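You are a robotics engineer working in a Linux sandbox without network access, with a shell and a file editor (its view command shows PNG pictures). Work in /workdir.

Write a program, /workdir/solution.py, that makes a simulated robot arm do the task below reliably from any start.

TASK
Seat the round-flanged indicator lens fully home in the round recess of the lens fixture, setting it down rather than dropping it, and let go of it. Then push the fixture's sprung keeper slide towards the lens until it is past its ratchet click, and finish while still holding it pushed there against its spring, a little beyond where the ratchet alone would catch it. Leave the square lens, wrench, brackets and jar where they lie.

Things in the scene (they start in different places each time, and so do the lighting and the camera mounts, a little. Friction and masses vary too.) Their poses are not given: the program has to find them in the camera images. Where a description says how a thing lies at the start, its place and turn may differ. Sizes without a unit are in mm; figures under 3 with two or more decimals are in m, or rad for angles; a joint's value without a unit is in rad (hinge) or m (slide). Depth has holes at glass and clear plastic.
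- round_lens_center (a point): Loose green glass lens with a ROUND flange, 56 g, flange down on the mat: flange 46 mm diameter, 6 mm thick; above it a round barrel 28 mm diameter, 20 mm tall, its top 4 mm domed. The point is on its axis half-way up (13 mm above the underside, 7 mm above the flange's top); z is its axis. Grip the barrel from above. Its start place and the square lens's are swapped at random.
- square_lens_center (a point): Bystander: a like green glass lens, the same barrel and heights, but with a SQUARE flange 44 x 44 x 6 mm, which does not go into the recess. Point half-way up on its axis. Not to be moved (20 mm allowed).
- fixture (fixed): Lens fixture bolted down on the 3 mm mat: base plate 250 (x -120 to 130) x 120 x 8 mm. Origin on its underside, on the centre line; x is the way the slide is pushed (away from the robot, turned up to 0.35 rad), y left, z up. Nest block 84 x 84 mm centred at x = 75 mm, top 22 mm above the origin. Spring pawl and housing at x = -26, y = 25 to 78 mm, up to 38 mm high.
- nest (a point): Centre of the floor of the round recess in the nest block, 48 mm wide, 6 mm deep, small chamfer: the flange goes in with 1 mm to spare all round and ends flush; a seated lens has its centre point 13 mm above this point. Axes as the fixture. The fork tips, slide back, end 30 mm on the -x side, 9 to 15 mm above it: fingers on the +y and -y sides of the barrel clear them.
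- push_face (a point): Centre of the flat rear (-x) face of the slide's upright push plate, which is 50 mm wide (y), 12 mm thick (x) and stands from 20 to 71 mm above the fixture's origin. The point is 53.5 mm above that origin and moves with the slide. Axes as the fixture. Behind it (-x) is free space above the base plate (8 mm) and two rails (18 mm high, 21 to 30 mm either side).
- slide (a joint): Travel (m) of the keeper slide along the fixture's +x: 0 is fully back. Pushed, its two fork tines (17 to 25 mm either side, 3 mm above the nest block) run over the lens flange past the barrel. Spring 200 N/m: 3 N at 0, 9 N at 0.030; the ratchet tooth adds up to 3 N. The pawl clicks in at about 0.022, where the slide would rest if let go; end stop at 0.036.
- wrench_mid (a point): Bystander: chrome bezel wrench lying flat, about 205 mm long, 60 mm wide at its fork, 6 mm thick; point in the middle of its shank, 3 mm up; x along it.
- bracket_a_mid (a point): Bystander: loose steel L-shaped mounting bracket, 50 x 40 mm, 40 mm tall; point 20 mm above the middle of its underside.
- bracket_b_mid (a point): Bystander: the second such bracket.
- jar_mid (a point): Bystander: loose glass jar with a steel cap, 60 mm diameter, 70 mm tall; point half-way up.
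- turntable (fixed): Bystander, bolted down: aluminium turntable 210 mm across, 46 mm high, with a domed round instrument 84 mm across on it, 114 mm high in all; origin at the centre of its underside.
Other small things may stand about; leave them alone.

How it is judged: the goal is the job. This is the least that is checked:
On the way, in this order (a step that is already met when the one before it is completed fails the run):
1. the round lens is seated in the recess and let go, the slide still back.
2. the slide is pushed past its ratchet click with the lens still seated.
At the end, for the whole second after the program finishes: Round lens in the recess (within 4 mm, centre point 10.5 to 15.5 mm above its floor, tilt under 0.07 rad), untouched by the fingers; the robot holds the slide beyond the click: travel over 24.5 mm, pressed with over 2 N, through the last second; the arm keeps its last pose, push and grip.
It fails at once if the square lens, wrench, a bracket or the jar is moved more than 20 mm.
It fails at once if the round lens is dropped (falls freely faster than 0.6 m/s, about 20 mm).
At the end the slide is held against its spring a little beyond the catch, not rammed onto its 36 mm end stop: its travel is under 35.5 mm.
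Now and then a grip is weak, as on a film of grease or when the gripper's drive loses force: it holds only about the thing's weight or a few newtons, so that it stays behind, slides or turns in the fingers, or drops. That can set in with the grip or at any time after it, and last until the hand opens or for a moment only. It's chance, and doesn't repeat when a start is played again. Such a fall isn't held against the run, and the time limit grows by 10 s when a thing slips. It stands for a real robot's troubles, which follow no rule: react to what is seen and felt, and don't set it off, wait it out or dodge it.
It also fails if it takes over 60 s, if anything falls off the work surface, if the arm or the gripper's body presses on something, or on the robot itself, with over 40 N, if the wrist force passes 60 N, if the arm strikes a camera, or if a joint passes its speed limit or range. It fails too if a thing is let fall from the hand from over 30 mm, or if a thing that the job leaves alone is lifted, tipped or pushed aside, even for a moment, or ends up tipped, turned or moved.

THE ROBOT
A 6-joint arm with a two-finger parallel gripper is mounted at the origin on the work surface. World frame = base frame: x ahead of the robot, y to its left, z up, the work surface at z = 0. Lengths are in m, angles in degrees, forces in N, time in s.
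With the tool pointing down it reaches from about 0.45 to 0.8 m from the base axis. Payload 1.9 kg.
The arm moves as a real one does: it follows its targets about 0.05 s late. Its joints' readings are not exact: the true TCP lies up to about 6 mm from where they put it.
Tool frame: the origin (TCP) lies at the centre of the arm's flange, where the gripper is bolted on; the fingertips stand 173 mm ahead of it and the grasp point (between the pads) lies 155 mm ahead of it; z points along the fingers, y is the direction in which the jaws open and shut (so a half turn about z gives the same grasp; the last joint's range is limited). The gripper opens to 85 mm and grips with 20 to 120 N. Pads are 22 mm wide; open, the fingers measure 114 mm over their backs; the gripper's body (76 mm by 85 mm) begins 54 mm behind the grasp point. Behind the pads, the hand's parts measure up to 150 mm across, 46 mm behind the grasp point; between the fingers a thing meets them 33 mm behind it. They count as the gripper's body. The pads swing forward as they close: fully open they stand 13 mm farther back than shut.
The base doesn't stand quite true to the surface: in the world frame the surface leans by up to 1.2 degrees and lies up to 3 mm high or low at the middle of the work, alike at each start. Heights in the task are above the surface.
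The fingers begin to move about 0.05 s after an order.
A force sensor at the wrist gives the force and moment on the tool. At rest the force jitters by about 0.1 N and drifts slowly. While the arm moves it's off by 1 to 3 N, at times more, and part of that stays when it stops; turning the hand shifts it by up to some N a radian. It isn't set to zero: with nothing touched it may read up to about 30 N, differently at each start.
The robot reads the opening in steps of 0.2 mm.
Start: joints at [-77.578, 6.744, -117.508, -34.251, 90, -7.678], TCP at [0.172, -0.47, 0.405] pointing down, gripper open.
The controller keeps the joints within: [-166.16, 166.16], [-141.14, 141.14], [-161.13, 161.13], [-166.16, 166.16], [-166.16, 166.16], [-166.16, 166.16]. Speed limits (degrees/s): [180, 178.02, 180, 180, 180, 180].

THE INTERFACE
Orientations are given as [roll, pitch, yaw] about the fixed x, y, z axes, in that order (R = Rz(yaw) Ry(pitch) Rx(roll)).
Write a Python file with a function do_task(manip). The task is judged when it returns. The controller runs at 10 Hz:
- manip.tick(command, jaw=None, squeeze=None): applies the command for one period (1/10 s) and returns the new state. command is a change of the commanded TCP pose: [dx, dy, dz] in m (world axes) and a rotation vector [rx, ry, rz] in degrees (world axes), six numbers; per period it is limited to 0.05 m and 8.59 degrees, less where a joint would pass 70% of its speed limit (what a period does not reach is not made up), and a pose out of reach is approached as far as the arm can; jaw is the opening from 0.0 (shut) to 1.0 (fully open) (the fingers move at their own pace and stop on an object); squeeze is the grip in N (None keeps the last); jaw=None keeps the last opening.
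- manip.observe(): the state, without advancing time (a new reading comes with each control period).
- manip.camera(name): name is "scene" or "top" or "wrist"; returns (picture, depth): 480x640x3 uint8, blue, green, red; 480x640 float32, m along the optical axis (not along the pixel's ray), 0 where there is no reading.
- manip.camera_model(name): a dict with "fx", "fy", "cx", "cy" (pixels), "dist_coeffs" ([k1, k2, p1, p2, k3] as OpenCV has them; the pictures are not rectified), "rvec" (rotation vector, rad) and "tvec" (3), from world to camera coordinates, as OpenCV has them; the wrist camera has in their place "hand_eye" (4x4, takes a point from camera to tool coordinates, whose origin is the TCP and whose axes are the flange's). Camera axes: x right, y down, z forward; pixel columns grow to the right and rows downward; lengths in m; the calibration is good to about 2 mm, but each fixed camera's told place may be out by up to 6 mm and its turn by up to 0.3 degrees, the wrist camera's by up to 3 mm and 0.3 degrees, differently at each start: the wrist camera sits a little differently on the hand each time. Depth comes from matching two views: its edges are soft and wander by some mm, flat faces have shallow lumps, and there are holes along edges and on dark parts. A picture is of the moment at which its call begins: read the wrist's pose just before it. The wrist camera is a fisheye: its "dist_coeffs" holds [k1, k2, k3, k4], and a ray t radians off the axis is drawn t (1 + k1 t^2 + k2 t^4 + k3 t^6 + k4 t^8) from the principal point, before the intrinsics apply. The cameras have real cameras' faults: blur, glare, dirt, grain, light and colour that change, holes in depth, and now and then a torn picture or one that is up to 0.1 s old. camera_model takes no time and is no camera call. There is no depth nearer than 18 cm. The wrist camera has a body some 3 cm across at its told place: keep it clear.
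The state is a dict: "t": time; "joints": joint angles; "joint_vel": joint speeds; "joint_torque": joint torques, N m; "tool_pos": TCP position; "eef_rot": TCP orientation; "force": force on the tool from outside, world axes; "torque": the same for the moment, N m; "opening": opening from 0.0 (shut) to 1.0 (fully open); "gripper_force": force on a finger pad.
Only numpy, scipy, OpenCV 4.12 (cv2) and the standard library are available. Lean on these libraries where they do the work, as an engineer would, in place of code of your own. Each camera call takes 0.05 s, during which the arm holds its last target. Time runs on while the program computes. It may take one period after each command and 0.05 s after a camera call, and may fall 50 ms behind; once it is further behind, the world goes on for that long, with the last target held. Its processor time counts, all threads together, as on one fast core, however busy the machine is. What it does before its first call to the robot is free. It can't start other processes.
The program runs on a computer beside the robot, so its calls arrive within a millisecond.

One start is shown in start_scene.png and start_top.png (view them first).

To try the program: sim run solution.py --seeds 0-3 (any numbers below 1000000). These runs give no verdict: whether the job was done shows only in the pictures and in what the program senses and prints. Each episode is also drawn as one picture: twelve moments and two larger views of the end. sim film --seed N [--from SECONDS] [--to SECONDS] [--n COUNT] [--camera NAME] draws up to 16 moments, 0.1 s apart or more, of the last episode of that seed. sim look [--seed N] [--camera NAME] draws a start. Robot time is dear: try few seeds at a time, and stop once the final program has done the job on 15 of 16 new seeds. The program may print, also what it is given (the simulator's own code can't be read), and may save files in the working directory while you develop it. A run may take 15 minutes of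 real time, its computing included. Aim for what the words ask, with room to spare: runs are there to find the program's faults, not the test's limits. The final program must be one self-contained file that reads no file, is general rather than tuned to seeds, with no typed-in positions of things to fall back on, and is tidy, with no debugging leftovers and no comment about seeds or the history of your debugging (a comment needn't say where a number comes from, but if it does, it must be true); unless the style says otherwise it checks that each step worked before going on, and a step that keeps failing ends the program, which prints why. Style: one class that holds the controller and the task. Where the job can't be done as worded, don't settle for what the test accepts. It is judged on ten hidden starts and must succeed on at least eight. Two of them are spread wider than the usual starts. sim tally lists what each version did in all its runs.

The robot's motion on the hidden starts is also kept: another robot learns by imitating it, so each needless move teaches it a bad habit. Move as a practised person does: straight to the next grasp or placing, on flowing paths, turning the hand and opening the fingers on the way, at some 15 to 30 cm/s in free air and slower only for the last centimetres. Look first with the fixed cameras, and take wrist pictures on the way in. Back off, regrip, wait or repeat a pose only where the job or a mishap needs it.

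View /workdir/start_scene.png

View /workdir/start_top.png

```bash
cd /workdir; ls -la; sim --help; sim run --help; sim film --help; sim look --help; python3 -V; nproc
```

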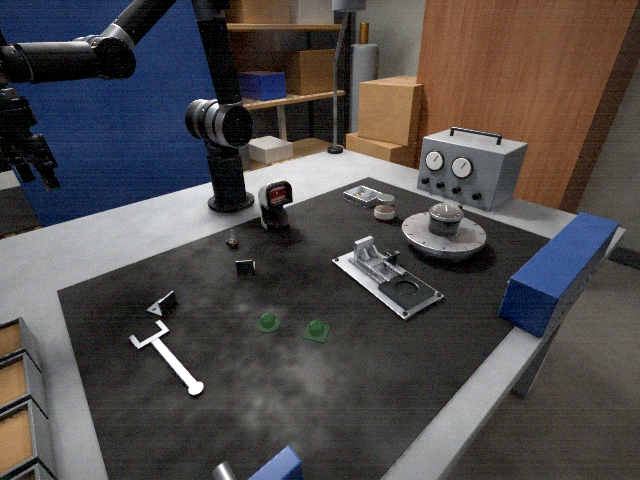

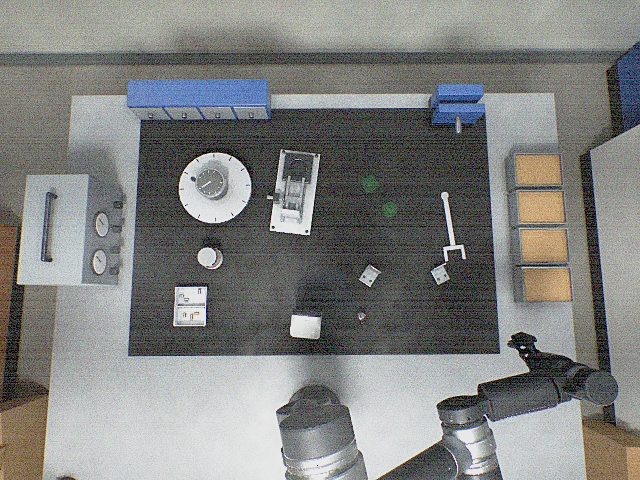

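```text
total 1324
drwxr-xr-x  3 agent agent   4096 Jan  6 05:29 .
drwxr-xr-x 23 root  root    4096 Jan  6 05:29 ..
drwxr-xr-x  2 agent agent   4096 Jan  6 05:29 pics
-rw-r--r--  1 agent agent 596710 Jan  1  1970 start_scene.png
-rw-r--r--  1 agent agent 743314 Jan  1  1970 start_top.png
usage: sim [-h] {run,look,film,tally} ...

positional arguments:
  {run,look,film,tally}

options:
  -h, --help            show this help message and exit
usage: sim run [-h] [--seeds SEEDS] [--film] program

positional arguments:
  program

options:
  -h, --help     show this help message and exit
  --seeds SEEDS
  --film
usage: sim film [-h] [--seed SEED] [--from START] [--to STOP] [--n N]
                [--camera CAMERA]

options:
  -h, --help       show this help message and exit
  --seed SEED
  --from START
  --to STOP
  --n N
  --camera CAMERA
usage: sim look [-h] [--seed SEED] [--camera CAMERA]

options:
  -h, --help       show this help message and exit
  --seed SEED
  --camera CAMERA
Python 3.13.15
4
```

```bash
cd /workdir; mkdir -p data; cat > cap.py <<'E'
import numpy as np, pickle, time, os
def do_task(m):
    d={}
    for n in ("scene","top","wrist"):
        d[n]=[m.camera(n) for _ in range(3)]
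        d[n+"_m"]=m.camera_model(n)
    d["s"]=m.observe()
    k=len([f for f in os.listdir("data") if f.startswith("cap")])
    pickle.dump(d,open(f"data/cap{k}.pkl","wb"))
    print(k,d["s"])
    if k==0:
        for n in ("scene","top","wrist"): print(n,d[n+"_m"])
E
sim run cap.py --seeds 0-0; ls data pics; sim tally
```

```text
seed 0: ran (1.75 s)
  peaks (forces smoothed over 0.04 s; joint_speed as a share of its limit): {'wrist_N': 0.02, 'joint_speed': 0.0}
  printed:
    0 {'t': 0.45, 'joints': array([ -77.57816257,    6.77310634, -117.53545438,  -34.23770825,
             90.00035628,   -7.67758897]), 'joint_vel': array([ 0.15382642, -0.06301353,  0.02371913, -0.11885248, -0.04946578,
           -0.00726222]), 'joint_torque': array([-1.29493396e-01, -1.88919649e+01,  1.97412249e+01, -4.37827472e+00,
           -1.13711041e-02,  2.38475119e-04]), 'tool_pos': array([ 0.1718366 , -0.46950307,  0.40418095]), 'eef_rot': array([-1.79990181e+02,  7.01697137e-02, -6.99005678e+01]), 'force': array([ 2.77358502,  5.2497183 , -8.78975706]), 'torque': array([ 0.16182602, -0.01899209,  0.04266135]), 'gripper_force': 0.0, 'opening': 0.9996955503512881}
    scene {'fx': 332.13333333333327, 'fy': 332.13333333333327, 'cx': 319.5, 'cy': 239.5, 'dist_coeffs': array([0.0016, 0.    , 0.    , 0.    , 0.    ]), 'rvec': array([ 1.99154411,  0.95772551, -0.49757747]), 'tvec': array([-0.2935694 , -0.18061698,  1.13772325])}
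    top {'fx': 412.52, 'fy': 412.52, 'cx': 319.5, 'cy': 239.5, 'dist_coeffs': array([-0.,  0.,  0.,  0.,  0.]), 'rvec': array([ 2.13086263, -2.14636299,  0.17341935]), 'tvec': array([-0.03462221,  0.51277773,  1.12246413])}
    wrist {'fx': 213.9, 'fy': 214.26, 'cx': 334.35, 'cy': 239.85, 'dist_coeffs': array([-0.01837, -0.00676,  0.00144, -0.0001 ]), 'hand_eye': array([[ 7.86292978e-04, -9.55866679e-01, -2.93799716e-01,
             7.42503792e-02],
           [ 9.99999257e-01,  4.78008010e-04,  1.12110546e-03,
             1.80334945e-02],
           [-9.31188733e-04, -2.93800380e-01,  9.55866345e-01,
             3.00507630e-02],
           [ 0.00000000e+00,  0.00000000e+00,  0.00000000e+00,
             1.00000000e+00]])}
1 run
data:
cap0.pkl

pics:
version 1, cap.py: 1 runs, on seeds 0; peak wrist force 0 N, highest fall 0 mm, largest shift of a thing to be left alone 0 mm
The program as it stands hasn't run.
```

```bash
cd /workdir; sim run cap.py --seeds 1-7 | grep -v '^ *[0-9]' | head -30; ls data pics; cat > v.py <<'E'
import pickle,cv2,numpy as np
d=pickle.load(open('data/cap0.pkl','rb'))
rows=[]
for n in ("scene","top","wrist"):
    im,dp=d[n][0]
    lo,hi=np.percentile(dp[dp>0],[5,80])
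    c=cv2.applyColorMap(np.clip((dp-lo)/(hi-lo)*255,0,255).astype('u1'),cv2.COLORMAP_TURBO); c[dp==0]=0
    rows.append(np.hstack([im,c]))
cv2.imwrite('pics/a.png',np.vstack(rows))
E
python3 v.py
```

View /workdir/pics/a.png

```text
seed 1: ran (1.75 s)
  peaks (forces smoothed over 0.04 s; joint_speed as a share of its limit): {'wrist_N': 0.02, 'joint_speed': 0.0}
  printed:
           -1.10901614e-02, -1.36245379e-03]), 'tool_pos': array([ 0.17183561, -0.46950334,  0.4041822 ]), 'eef_rot': array([-1.79990189e+02,  6.99597709e-02, -6.99005295e+01]), 'force': array([ 0.7892    , -5.01857767, -2.17908332]), 'torque': array([ 0.01438597, -0.00721593,  0.00458133]), 'gripper_force': 0.0, 'opening': 0.9996955503512881}
seed 2: ran (1.75 s)
  peaks (forces smoothed over 0.04 s; joint_speed as a share of its limit): {'wrist_N': 0.02, 'joint_speed': 0.0}
  printed:
           -0.11044281]), 'joint_torque': array([-1.32010101e-01, -1.88899025e+01,  1.97432301e+01, -4.37586795e+00,
           -3.17397400e-03,  1.08819685e-03]), 'tool_pos': array([ 0.17183585, -0.46950257,  0.4041807 ]), 'eef_rot': array([-1.79990179e+02,  7.01820396e-02, -6.99006314e+01]), 'force': array([-0.17909836, -1.88667448, -7.61186672]), 'torque': array([ 0.03558413, -0.1171128 ,  0.03278163]), 'gripper_force': 0.0, 'opening': 0.9996955503512881}
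seed 3: ran (1.75 s)
  peaks (forces smoothed over 0.04 s; joint_speed as a share of its limit): {'wrist_N': 0.02, 'joint_speed': 0.0}
  printed:
           -0.06973689]), 'joint_torque': array([-1.42787349e-01, -1.88939204e+01,  1.97420191e+01, -4.37824948e+00,
           -1.05423266e-02, -1.50629949e-04]), 'tool_pos': array([ 0.17183701, -0.46950324,  0.4041813 ]), 'eef_rot': array([-1.79989986e+02,  7.00423671e-02, -6.99004661e+01]), 'force': array([ 2.42014958, -0.00292139,  0.17616319]), 'torque': array([ 0.00153028, -0.03126002,  0.00577929]), 'gripper_force': 0.0, 'opening': 0.9996955503512881}
seed 4: ran (1.75 s)
  peaks (forces smoothed over 0.04 s; joint_speed as a share of its limit): {'wrist_N': 0.02, 'joint_speed': 0.0}
  printed:
           -0.00302444]), 'joint_torque': array([-1.32563713e-01, -1.88954144e+01,  1.97409117e+01, -4.38081752e+00,
           -9.29810719e-03,  2.31751696e-03]), 'tool_pos': array([ 0.17183628, -0.46950347,  0.40418149]), 'eef_rot': array([-1.79990195e+02,  7.01272039e-02, -6.99005665e+01]), 'force': array([-6.13725668, -0.48377897, -1.80392731]), 'torque': array([-0.03409958,  0.16430914,  0.05355571]), 'gripper_force': 0.0, 'opening': 0.9996955503512881}
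seed 5: ran (1.75 s)
  peaks (forces smoothed over 0.04 s; joint_speed as a share of its limit): {'wrist_N': 0.02, 'joint_speed': 0.0}
  printed:
           -1.76239710e-02,  2.30249348e-03]), 'tool_pos': array([ 0.17183649, -0.46950332,  0.40418128]), 'eef_rot': array([-1.79990231e+02,  7.00446656e-02, -6.99004203e+01]), 'force': array([ 1.14538622, -6.19661811, -1.18785256]), 'torque': array([-0.41319683, -0.04240322, -0.18136436]), 'gripper_force': 0.0, 'opening': 0.9996955503512881}
seed 6: ran (1.75 s)
  peaks (forces smoothed over 0.04 s; joint_speed as a share of its limit): {'wrist_N': 0.02, 'joint_speed': 0.0}
  printed:
           -7.30699125e-03, -3.93069999e-03]), 'tool_pos': array([ 0.17183647, -0.46950299,  0.40418226]), 'eef_rot': array([-1.79990208e+02,  7.00152110e-02, -6.99005186e+01]), 'force': array([-2.80183138,  6.95404875,  0.83878563]), 'torque': array([ 0.22420365,  0.10112946, -0.20748372]), 'gripper_force': 0.0, 'opening': 0.9996955503512881}
seed 7: ran (1.75 s)
  peaks (forces smoothed over 0.04 s; joint_speed as a share of its limit): {'wrist_N': 0.02, 'joint_speed': 0.0}
  printed:
data:
cap0.pkl
cap1.pkl
cap2.pkl
cap3.pkl
cap4.pkl
cap5.pkl
cap6.pkl
cap7.pkl

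pics:
```

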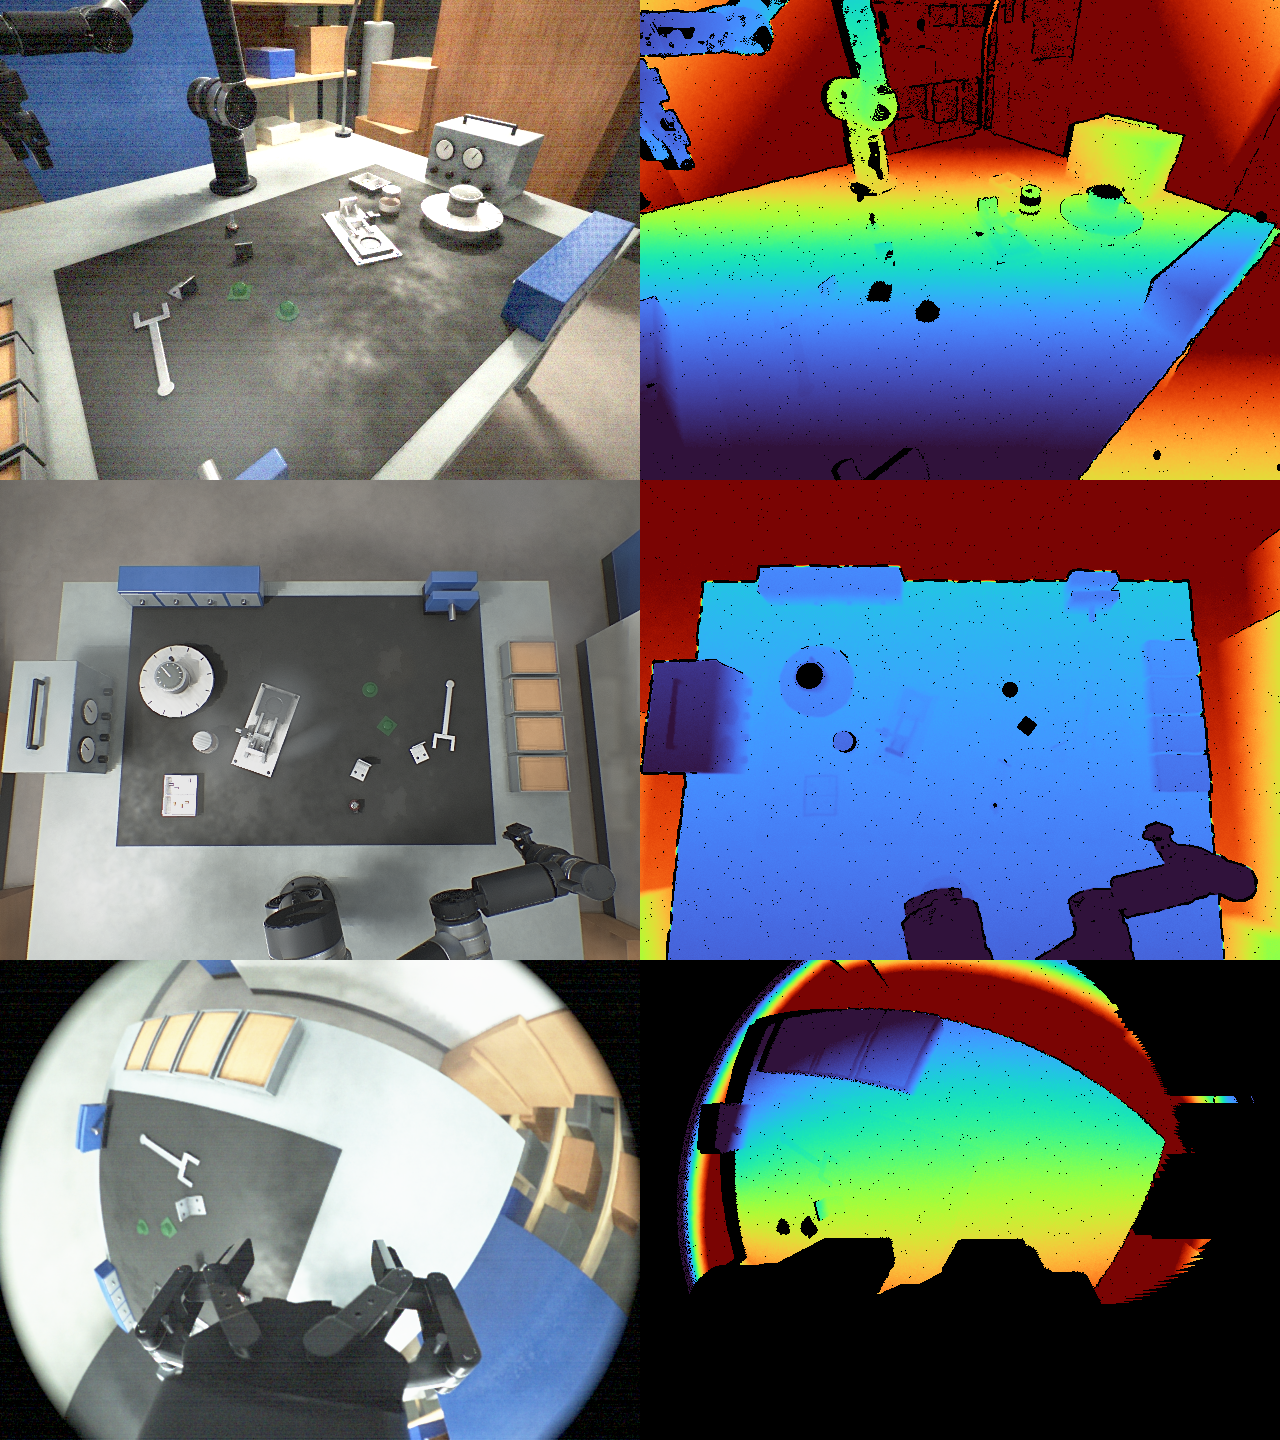

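```bash
cd /workdir; cat > v.py <<'E'
import pickle,cv2,numpy as np
def ortho(im,m,z,x0=0.15,x1=0.85,y0=-0.45,y1=0.45,s=0.0015,interp=cv2.INTER_LINEAR):
    X,Y=np.meshgrid(np.arange(x1,x0,-s),np.arange(y1,y0,-s),indexing='ij')
    P=np.stack([X,Y,np.full_like(X,z)],-1).reshape(-1,3)
    K=np.array([[m['fx'],0,m['cx']],[0,m['fy'],m['cy']],[0,0,1]])
    uv=cv2.projectPoints(P,m['rvec'],m['tvec'],K,m['dist_coeffs'])[0].reshape(*X.shape,2).astype('f4')
    return cv2.remap(im,uv[...,0],uv[...,1],interp)
if __name__=="__main__":
  t=[]
  for k in range(8):
    d=pickle.load(open(f'data/cap{k}.pkl','rb'))
    t.append(ortho(d['top'][0][0],d['top_m'],0.01))
    for n in('top','scene'):
        R=cv2.Rodrigues(d[n+'_m']['rvec'])[0]; print(n,(-R.T@d[n+'_m']['tvec']).round(3),end=' ')
    print(d['wrist_m']['hand_eye'][:3,3])
  t.append(t[0]*0)
  cv2.imwrite('pics/a.png',np.vstack([np.hstack(t[i:i+3]) for i in (0,3,6)]))
E
python3 v.py
```

View /workdir/pics/a.png

```text
top [ 0.327 -0.036  1.19 ] scene [ 0.994 -0.429  0.491] [0.07425038 0.01803349 0.03005076]
top [ 0.309 -0.025  1.211] scene [ 0.997 -0.451  0.453] [0.07425015 0.01803566 0.03005088]
top [ 0.334 -0.025  1.217] scene [ 1.012 -0.439  0.478] [0.07425004 0.01803564 0.03005097]
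top [ 0.31  -0.038  1.214] scene [ 1.01  -0.414  0.478] [0.07425003 0.01803494 0.030051  ]
top [ 0.321 -0.008  1.216] scene [ 1.013 -0.423  0.477] [0.07425113 0.01804047 0.03004996]
top [ 0.346 -0.039  1.205] scene [ 0.996 -0.435  0.483] [0.07424992 0.01803544 0.03005107]
top [ 0.319 -0.013  1.202] scene [ 1.    -0.442  0.477] [0.07425117 0.01803917 0.03004997]
top [ 0.306 -0.035  1.195] scene [ 0.988 -0.447  0.452] [0.07424887 0.01803624 0.03005188]
```

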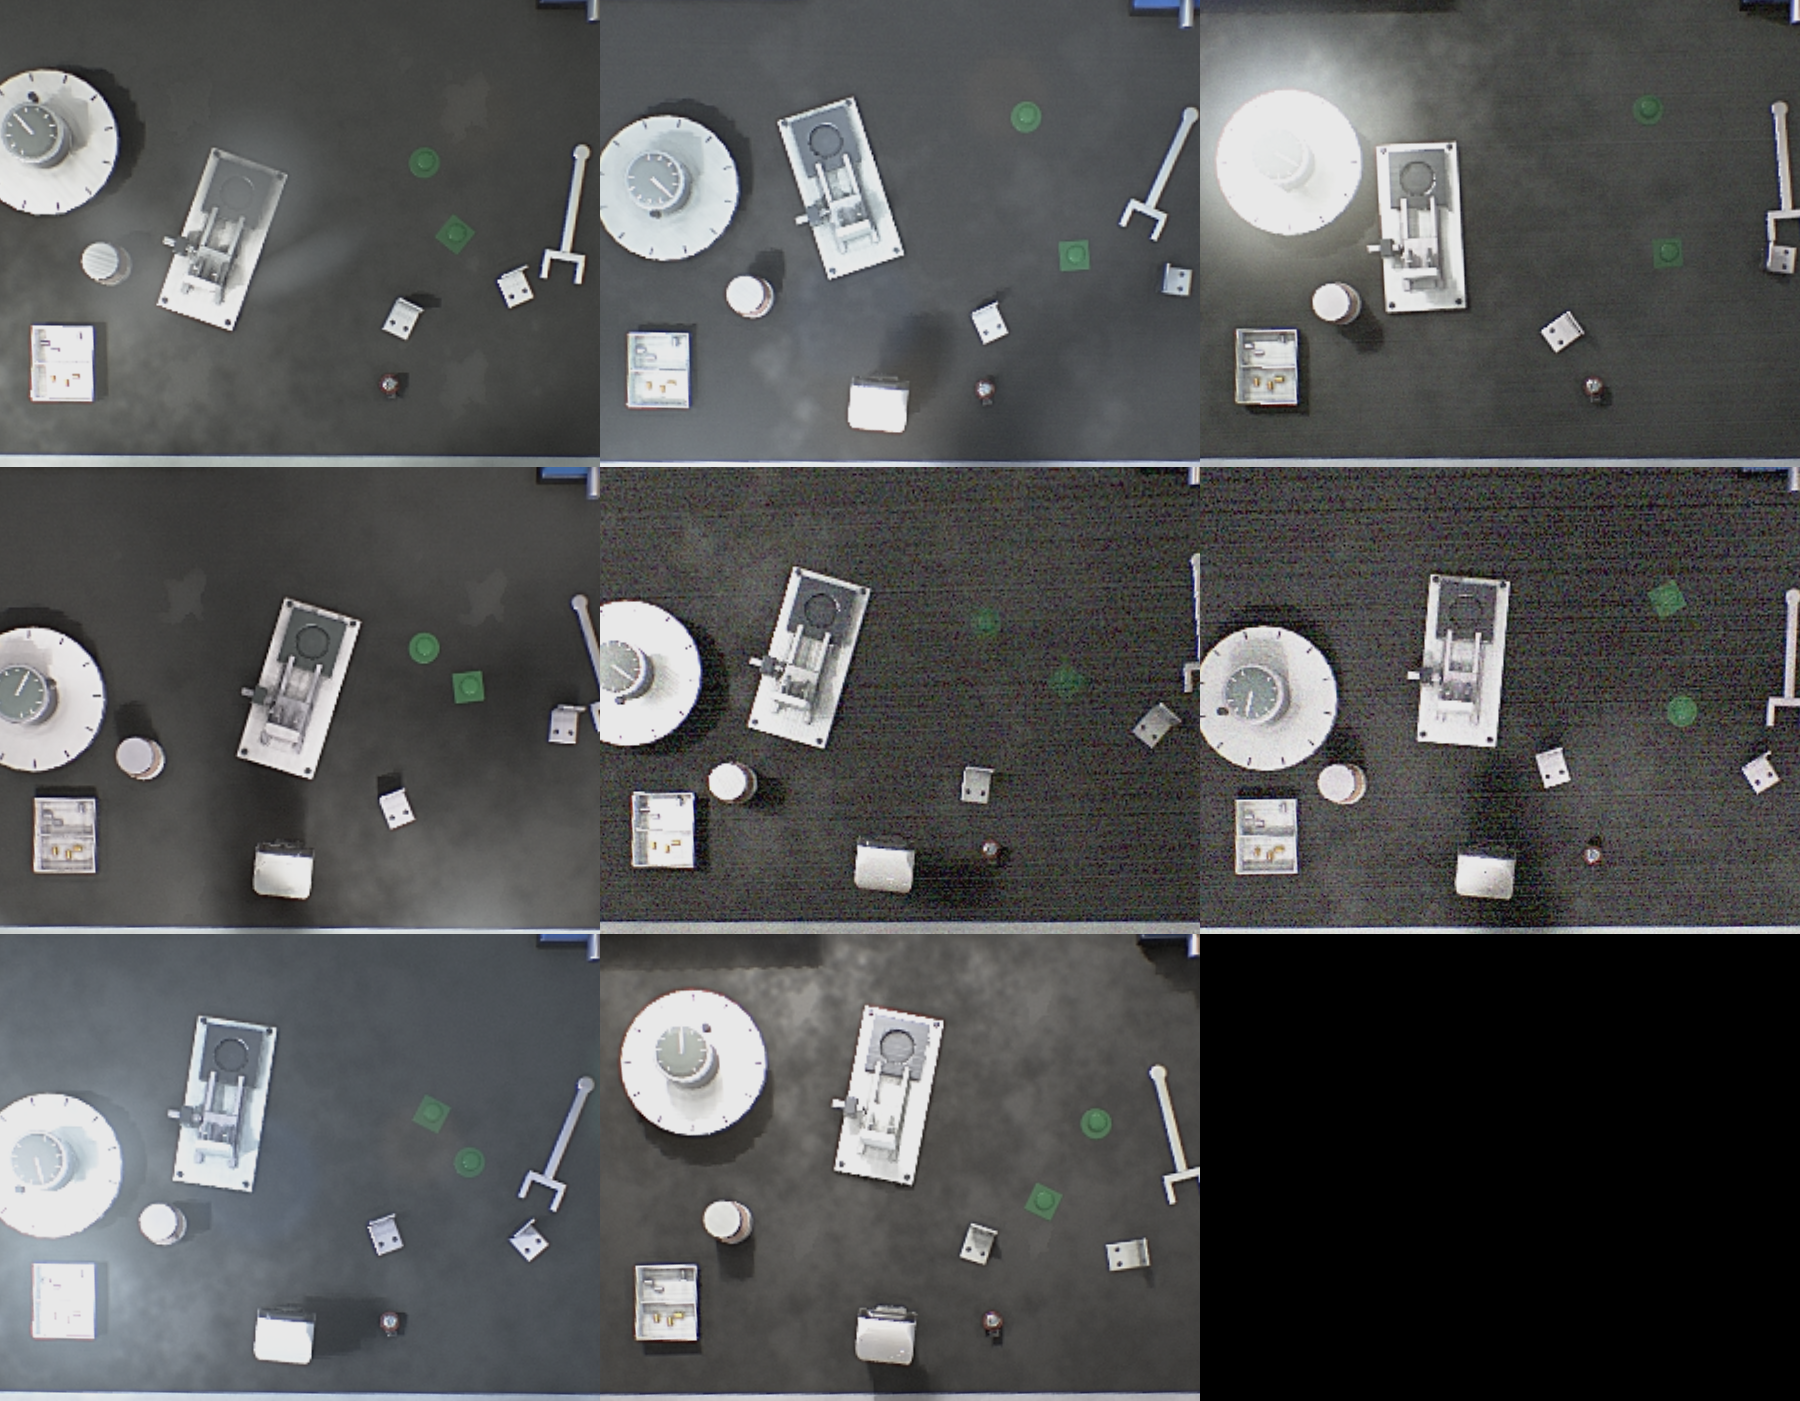

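```bash
cd /workdir; cat > v2.py <<'E'
import pickle,cv2,numpy as np
from v import ortho
def cloud(dp,m):
    v,u=np.mgrid[:480,:640]
    P=np.stack([(u-m['cx'])/m['fx']*dp,(v-m['cy'])/m['fy']*dp,dp],-1)
    R=cv2.Rodrigues(m['rvec'])[0]
    return (P-m['tvec'])@R
t=[]
for k in range(8):
    d=pickle.load(open(f'data/cap{k}.pkl','rb'))
    for n in ('scene','top'):
        dp=d[n][0][1];W=cloud(dp,d[n+'_m'])
        ok=(dp>0)&(W[...,0]>.25)&(W[...,0]<.8)&(abs(W[...,1])<.4)&(abs(W[...,2])<.03)
        p=W[ok];w=np.ones(len(p),bool)
        A=np.c_[p[:,0]-.55,p[:,1],np.ones(len(p))]
        for th in(.01,.005,.003,.003,.003):
            c=np.linalg.lstsq(A[w],p[w,2],rcond=None)[0]; r=p[:,2]-A@c; w=abs(r)<th
        print(k,n,np.degrees(c[:2]).round(2),(c[2]*1e3).round(1),(r[w].std()*1e3).round(2),end=' | ')
    print()
    h=W[...,2]-(c[0]*(W[...,0]-.55)+c[1]*W[...,1]+c[2])
    cm=cv2.applyColorMap(np.clip((h+.01)/.08*255,0,255).astype('u1'),cv2.COLORMAP_TURBO);cm[dp==0]=255
    t.append(ortho(cm,d['top_m'],0.01,interp=cv2.INTER_NEAREST))
t.append(t[0]*0)
cv2.imwrite('pics/a.png',np.vstack([np.hstack(t[i:i+3]) for i in (0,3,6)]))
E
python3 v2.py
```

View /workdir/pics/a.png

```text
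0 scene [0.17 0.26] 7.4 1.17 | 0 top [0.37 0.14] 3.4 1.57 | 
1 scene [0.46 0.22] -1.5 1.14 | 1 top [0.32 0.4 ] 1.7 1.59 | 
2 scene [ 0.51 -0.03] -1.6 1.18 | 2 top [ 0.31 -0.09] 2.7 1.58 | 
3 scene [0.26 0.12] 4.9 1.15 | 3 top [0.23 0.04] -2.2 1.58 | 
4 scene [0.44 0.36] 0.2 1.17 | 4 top [0.57 0.12] 5.1 1.59 | 
5 scene [0.51 0.07] 2.3 1.16 | 5 top [ 0.45 -0.16] 2.5 1.58 | 
6 scene [ 0.27 -0.04] 1.6 1.19 | 6 top [0.36 0.12] -1.5 1.58 | 
7 scene [0.23 0.1 ] 2.8 1.13 | 7 top [0.65 0.02] -1.9 1.58 |
```

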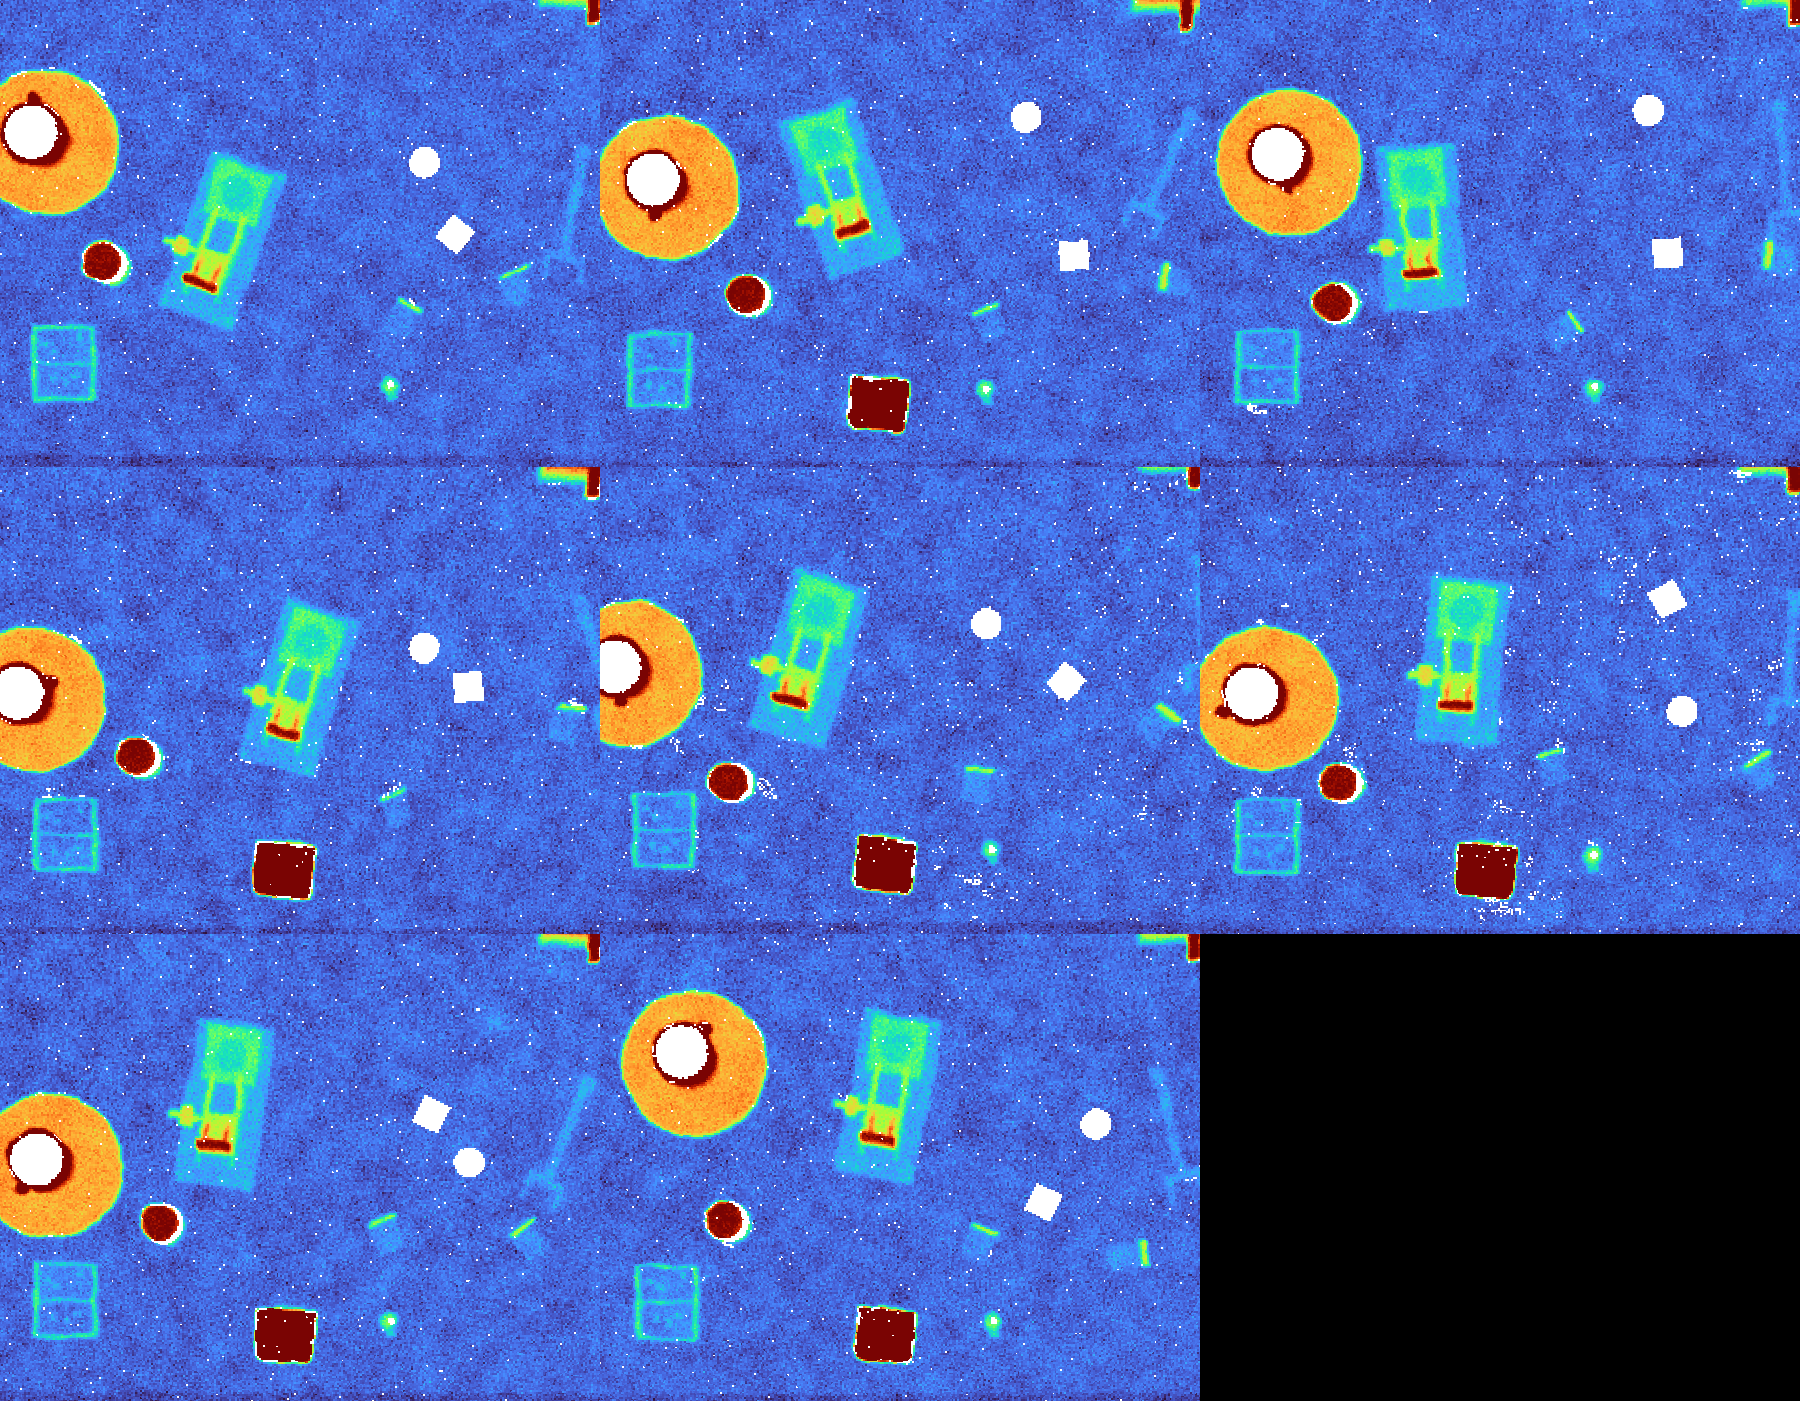

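```bash
cd /workdir; cat > coarse.py <<'E'
import cv2,numpy as np
from v import ortho
def cloud(dp,m):
    v,u=np.mgrid[:480,:640]
    P=np.stack([(u-m['cx'])/m['fx']*dp,(v-m['cy'])/m['fy']*dp,dp],-1)
    R=cv2.Rodrigues(m['rvec'])[0]
    return (P-m['tvec'])@R
BOX=[(-120,130,-60,60,8),(33,117,-42,42,22),(-100,33,21,30,18),(-100,33,-30,-21,18),(-70,-15,-25,25,32),(-20,45,17,25,31),(-20,45,-25,-17,31),(-38,-14,25,60,36),(-74,-62,-25,25,71)]
def coarse(im,dp,m):
    W=cloud(dp,m)
    ok=(dp>0)&(W[...,0]>.25)&(W[...,0]<.8)&(abs(W[...,1])<.4)&(abs(W[...,2])<.03)
    p=W[ok];w=np.ones(len(p),bool)
    A=np.c_[p[:,:2],np.ones(len(p))]
    for th in(.01,.005,.003,.003,.003):
        c=np.linalg.lstsq(A[w],p[w,2],rcond=None)[0]; r=p[:,2]-A@c; w=abs(r)<th
    h=W[...,2]-(W[...,:2]@c[:2]+c[2])
    s=.003;x0,y0=.2,-.5;nx,ny=240,333
    i=np.round((W[...,0]-x0)/s).astype(int);j=np.round((W[...,1]-y0)/s).astype(int)
    ok=(dp>0)&(i>=0)&(i<nx)&(j>=0)&(j<ny)
    H=np.zeros((nx,ny),'f4');N=H.copy()
    np.add.at(H,(i[ok],j[ok]),np.clip(h[ok],0,.06));np.add.at(N,(i[ok],j[ok]),1)
    H=cv2.GaussianBlur(H,(0,0),.8)/(cv2.GaussianBlur(N,(0,0),.8)+1e-3)*1e3
    best=(-1,)
    X,Y=np.meshgrid(np.arange(-50,51)*3.,np.arange(-50,51)*3.,indexing='ij')
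    for a in np.arange(-.6,.61,.03):
        x=X*np.cos(a)+Y*np.sin(a);y=-X*np.sin(a)+Y*np.cos(a)
        T=np.zeros(X.shape,'f4')
        for b in BOX: T[(x>b[0])&(x<b[1])&(y>b[2])&(y<b[3])]=min(b[4],60)
        T[np.hypot(x-75,y)<24]=16
        M=((x>-130)&(x<140)&(abs(y)<70)).astype('f4')
        r=cv2.matchTemplate(H,cv2.GaussianBlur(T,(0,0),1),cv2.TM_CCOEFF_NORMED,mask=M);r[~np.isfinite(r)]=0;r[r>1]=0
        _,v,_,l=cv2.minMaxLoc(r)
        if v>best[0]: best=(v,x0+(l[1]+50)*s,y0+(l[0]+50)*s,a)
    hole=cv2.morphologyEx((dp==0).astype('u1'),cv2.MORPH_OPEN,np.ones((5,5),'u1'))
    n,lab,st,ce=cv2.connectedComponentsWithStats(hole)
    R=cv2.Rodrigues(m['rvec'])[0];o=-R.T@m['tvec'];L=[]
    for k in range(1,n):
        if not 120<st[k,4]<450: continue
        b,g,r=im[lab==k].mean(0)
        v,u=np.nonzero(lab==k)
        d=np.c_[(u-m['cx'])/m['fx'],(v-m['cy'])/m['fy'],np.ones(len(u))]@R
        q=o+d*((c[2]+c[0]*.55+.004-o[2])/d[:,2])[:,None]
        z=(q[:,0]-q[:,0].mean())+1j*(q[:,1]-q[:,1].mean())
        if g-(b+r)/2>5: L.append((abs((z**4).mean())/(abs(z)**4).mean(),q.mean(0),g-(b+r)/2))
    L.sort(key=lambda a:a[0])
    return c,best,L
if __name__=="__main__":
  import pickle
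  for k in range(8):
    d=pickle.load(open(f'data/cap{k}.pkl','rb'))
    c,b,L=coarse(*d['top'][0],d['top_m']);print(np.round(b,3),[(round(a,2),q.round(3),round(g)) for a,q,g in L])
E
python3 coarse.py
cat > ex1.py <<'E'
import numpy as np, pickle, os, sys, cv2
from scipy.spatial.transform import Rotation as Ro
E
sed -e '/^from v/d' -e '/^if __name__/,$d' coarse.py >> ex1.py
cat >> ex1.py <<'E'
def do_task(m):
    log=[];pics=[]
    im,dp=m.camera('top');c,b,L=coarse(im,dp,m.camera_model('top'))
    s=m.observe();P=s['tool_pos'].copy();R=Ro.from_euler('xyz',s['eef_rot'],degrees=True)
    def snap(tag):
        s=m.observe();pics.append((tag,s,*m.camera('wrist')))
    def go(p,yaw,T,jaw=None,wait=3,sq=None):
        nonlocal P,R
        p=np.array(p)+[0,0,.155];R1=Ro.from_euler('xyz',[np.pi,0,yaw]);rv=(R1*R.inv()).as_rotvec(degrees=True);n=int(T*10)
        u=np.linspace(0,1,n+1);u=np.diff(u*u*(3-2*u))
        for k in list(u)+[0]*wait:
            s=m.tick(np.r_[(p-P)*k,rv*k],jaw,sq);log.append((s,(p-P)*k))
        P=p;R=R1
    l=L[0][1];a=b[3];ex=np.array([np.cos(a),np.sin(a),0]);o=np.array([b[1],b[2],.003]);nest=o+.075*ex
    go([l[0],l[1],.15],a,2.5,.75);snap('lens150')
    go([l[0],l[1],.09],a,.6);snap('lens90')
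    go([l[0],l[1],.05],a,.6);snap('lens50')
    go([l[0],l[1],.034],a,.6);snap('lens34')
    go([l[0],l[1],.034],a,.5,0,5,40);snap('grip')
    go([l[0],l[1],.10],a,.8);snap('lift')
    go(nest+[0,-.1,.10],a,1.2);snap('side')
    go(nest+[0,-.04,.09],a,.6);snap('side2')
    go(nest+[0,0,.12],a,.6);snap('n120')
    go(nest+[0,0,.09],a,.6);snap('n90')
    go(nest+[0,0,.07],a,.6);snap('n70')
    go(nest+[0,0,.06],a,.6);snap('n60')
    go(nest+[0,0,.10],a,.6)
    go(o-.1*ex+[0,0,.13],a,1.2);snap('back')
    k=len([f for f in os.listdir("data") if f.startswith("ex")])
    pickle.dump(dict(log=log,pics=pics,b=b,L=L,c=c,m=m.camera_model('wrist')),open(f"data/ex{k}.pkl","wb"))
    for t,s,*_ in pics: print(t,s['t'],s['tool_pos'].round(4),s['force'].round(1),round(s['opening']*85,1),round(s['gripper_force'],1))
E
sim run ex1.py --seeds 1-1; ls pics
cat > v3.py <<'E'
import pickle,cv2,numpy as np,sys
d=pickle.load(open(sys.argv[1],'rb'))
t=[cv2.putText(p[2].copy(),p[0],(10,30),0,1,(0,255,255),2) for p in d['pics']]
t=[t[i] for i in (0,1,3,4,6,7,8,9,10,11,12,5)]
cv2.imwrite('pics/a.png',np.vstack([np.hstack(t[i:i+3]) for i in range(0,12,3)]))
E
python3 v3.py data/ex0.pkl
```

View /workdir/pics/a.png

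```text
[ 0.956  0.485  0.121 -0.36 ] [(np.float64(0.06), array([ 0.607, -0.187,  0.007]), 27), (np.float64(0.17), array([ 0.499, -0.232,  0.007]), 27)]
[0.95  0.563 0.088 0.3  ] [(np.float64(0.01), array([ 0.676, -0.189,  0.006]), 30), (np.float64(0.44), array([ 0.468, -0.261,  0.006]), 32)]
[0.951 0.506 0.121 0.06 ] [(np.float64(0.04), array([ 0.686, -0.222,  0.007]), 21), (np.float64(0.38), array([ 0.471, -0.251,  0.007]), 21)]
[ 0.954  0.515  0.004 -0.3  ] [(np.float64(0.03), array([ 0.581, -0.187,  0.002]), 36), (np.float64(0.44), array([ 0.522, -0.253,  0.002]), 35)]
[ 0.95   0.56   0.139 -0.3  ] [(np.float64(0.03), array([ 0.616, -0.129,  0.009]), 20), (np.float64(0.1), array([ 0.528, -0.249,  0.009]), 19)]
[ 0.951  0.554  0.058 -0.09 ] [(np.float64(0.08), array([ 0.485, -0.273,  0.007]), 31), (np.float64(0.27), array([ 0.653, -0.251,  0.007]), 28)]
[ 0.951  0.593  0.115 -0.18 ] [(np.float64(0.04), array([ 0.509, -0.255,  0.003]), 24), (np.float64(0.23), array([ 0.582, -0.198,  0.003]), 23)]
[ 0.952  0.605  0.019 -0.21 ] [(np.float64(0.11), array([ 0.567, -0.296,  0.002]), 31), (np.float64(0.21), array([ 0.449, -0.215,  0.002]), 31)]
seed 1: ran (18.41 s, 0.41 s of it while the program computed)
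  peaks (forces smoothed over 0.04 s; joint_speed as a share of its limit): {'wrist_N': 7.08, 'joint_speed': 0.25}
  printed:
    lens150 3.2583 [ 0.6759 -0.1884  0.3057] [ 1.7 -0.5 -2.2] 63.8 0.0
    lens90 4.2083 [ 0.6764 -0.1886  0.2441] [ 1.6 -0.6 -2.3] 63.8 0.0
    lens50 5.1583 [ 0.6758 -0.1891  0.2041] [ 1.6 -0.6 -2.2] 63.8 0.0
    lens34 6.1083 [ 0.676  -0.1892  0.1891] [ 1.4 -0.5 -2.2] 63.8 0.0
    grip 7.1583 [ 0.6763 -0.1893  0.1897] [-0.6  0.5  2.5] 25.9 39.5
    lift 8.3083 [ 0.6758 -0.1892  0.256 ] [ 1.4 -0.4 -2.8] 25.9 39.3
    side 9.8583 [0.6347 0.0105 0.2585] [ 1.6 -0.5 -2.8] 25.9 39.3
    side2 10.8083 [0.6344 0.0715 0.2482] [ 1.5 -0.6 -3. ] 25.9 39.3
    n120 11.7583 [0.6347 0.111  0.2794] [ 1.7 -0.6 -3. ] 25.9 39.3
    n90 12.7083 [0.6346 0.1107 0.2477] [ 1.5 -0.7 -2.4] 25.9 39.3
    n70 13.6583 [0.6346 0.1101 0.2279] [ 1.7 -0.5 -2.7] 25.9 39.3
    n60 14.6083 [0.6346 0.1101 0.2182] [ 1.4 -0.6 -2.8] 25.9 39.3
    back 17.0583 [0.4678 0.0583 0.2888] [ 1.5 -0.7 -2.9] 25.9 39.3
seed 1 drawn, picture: /workdir/pics/film_9_1.png
1 run
a.png
film_9_1.png
```

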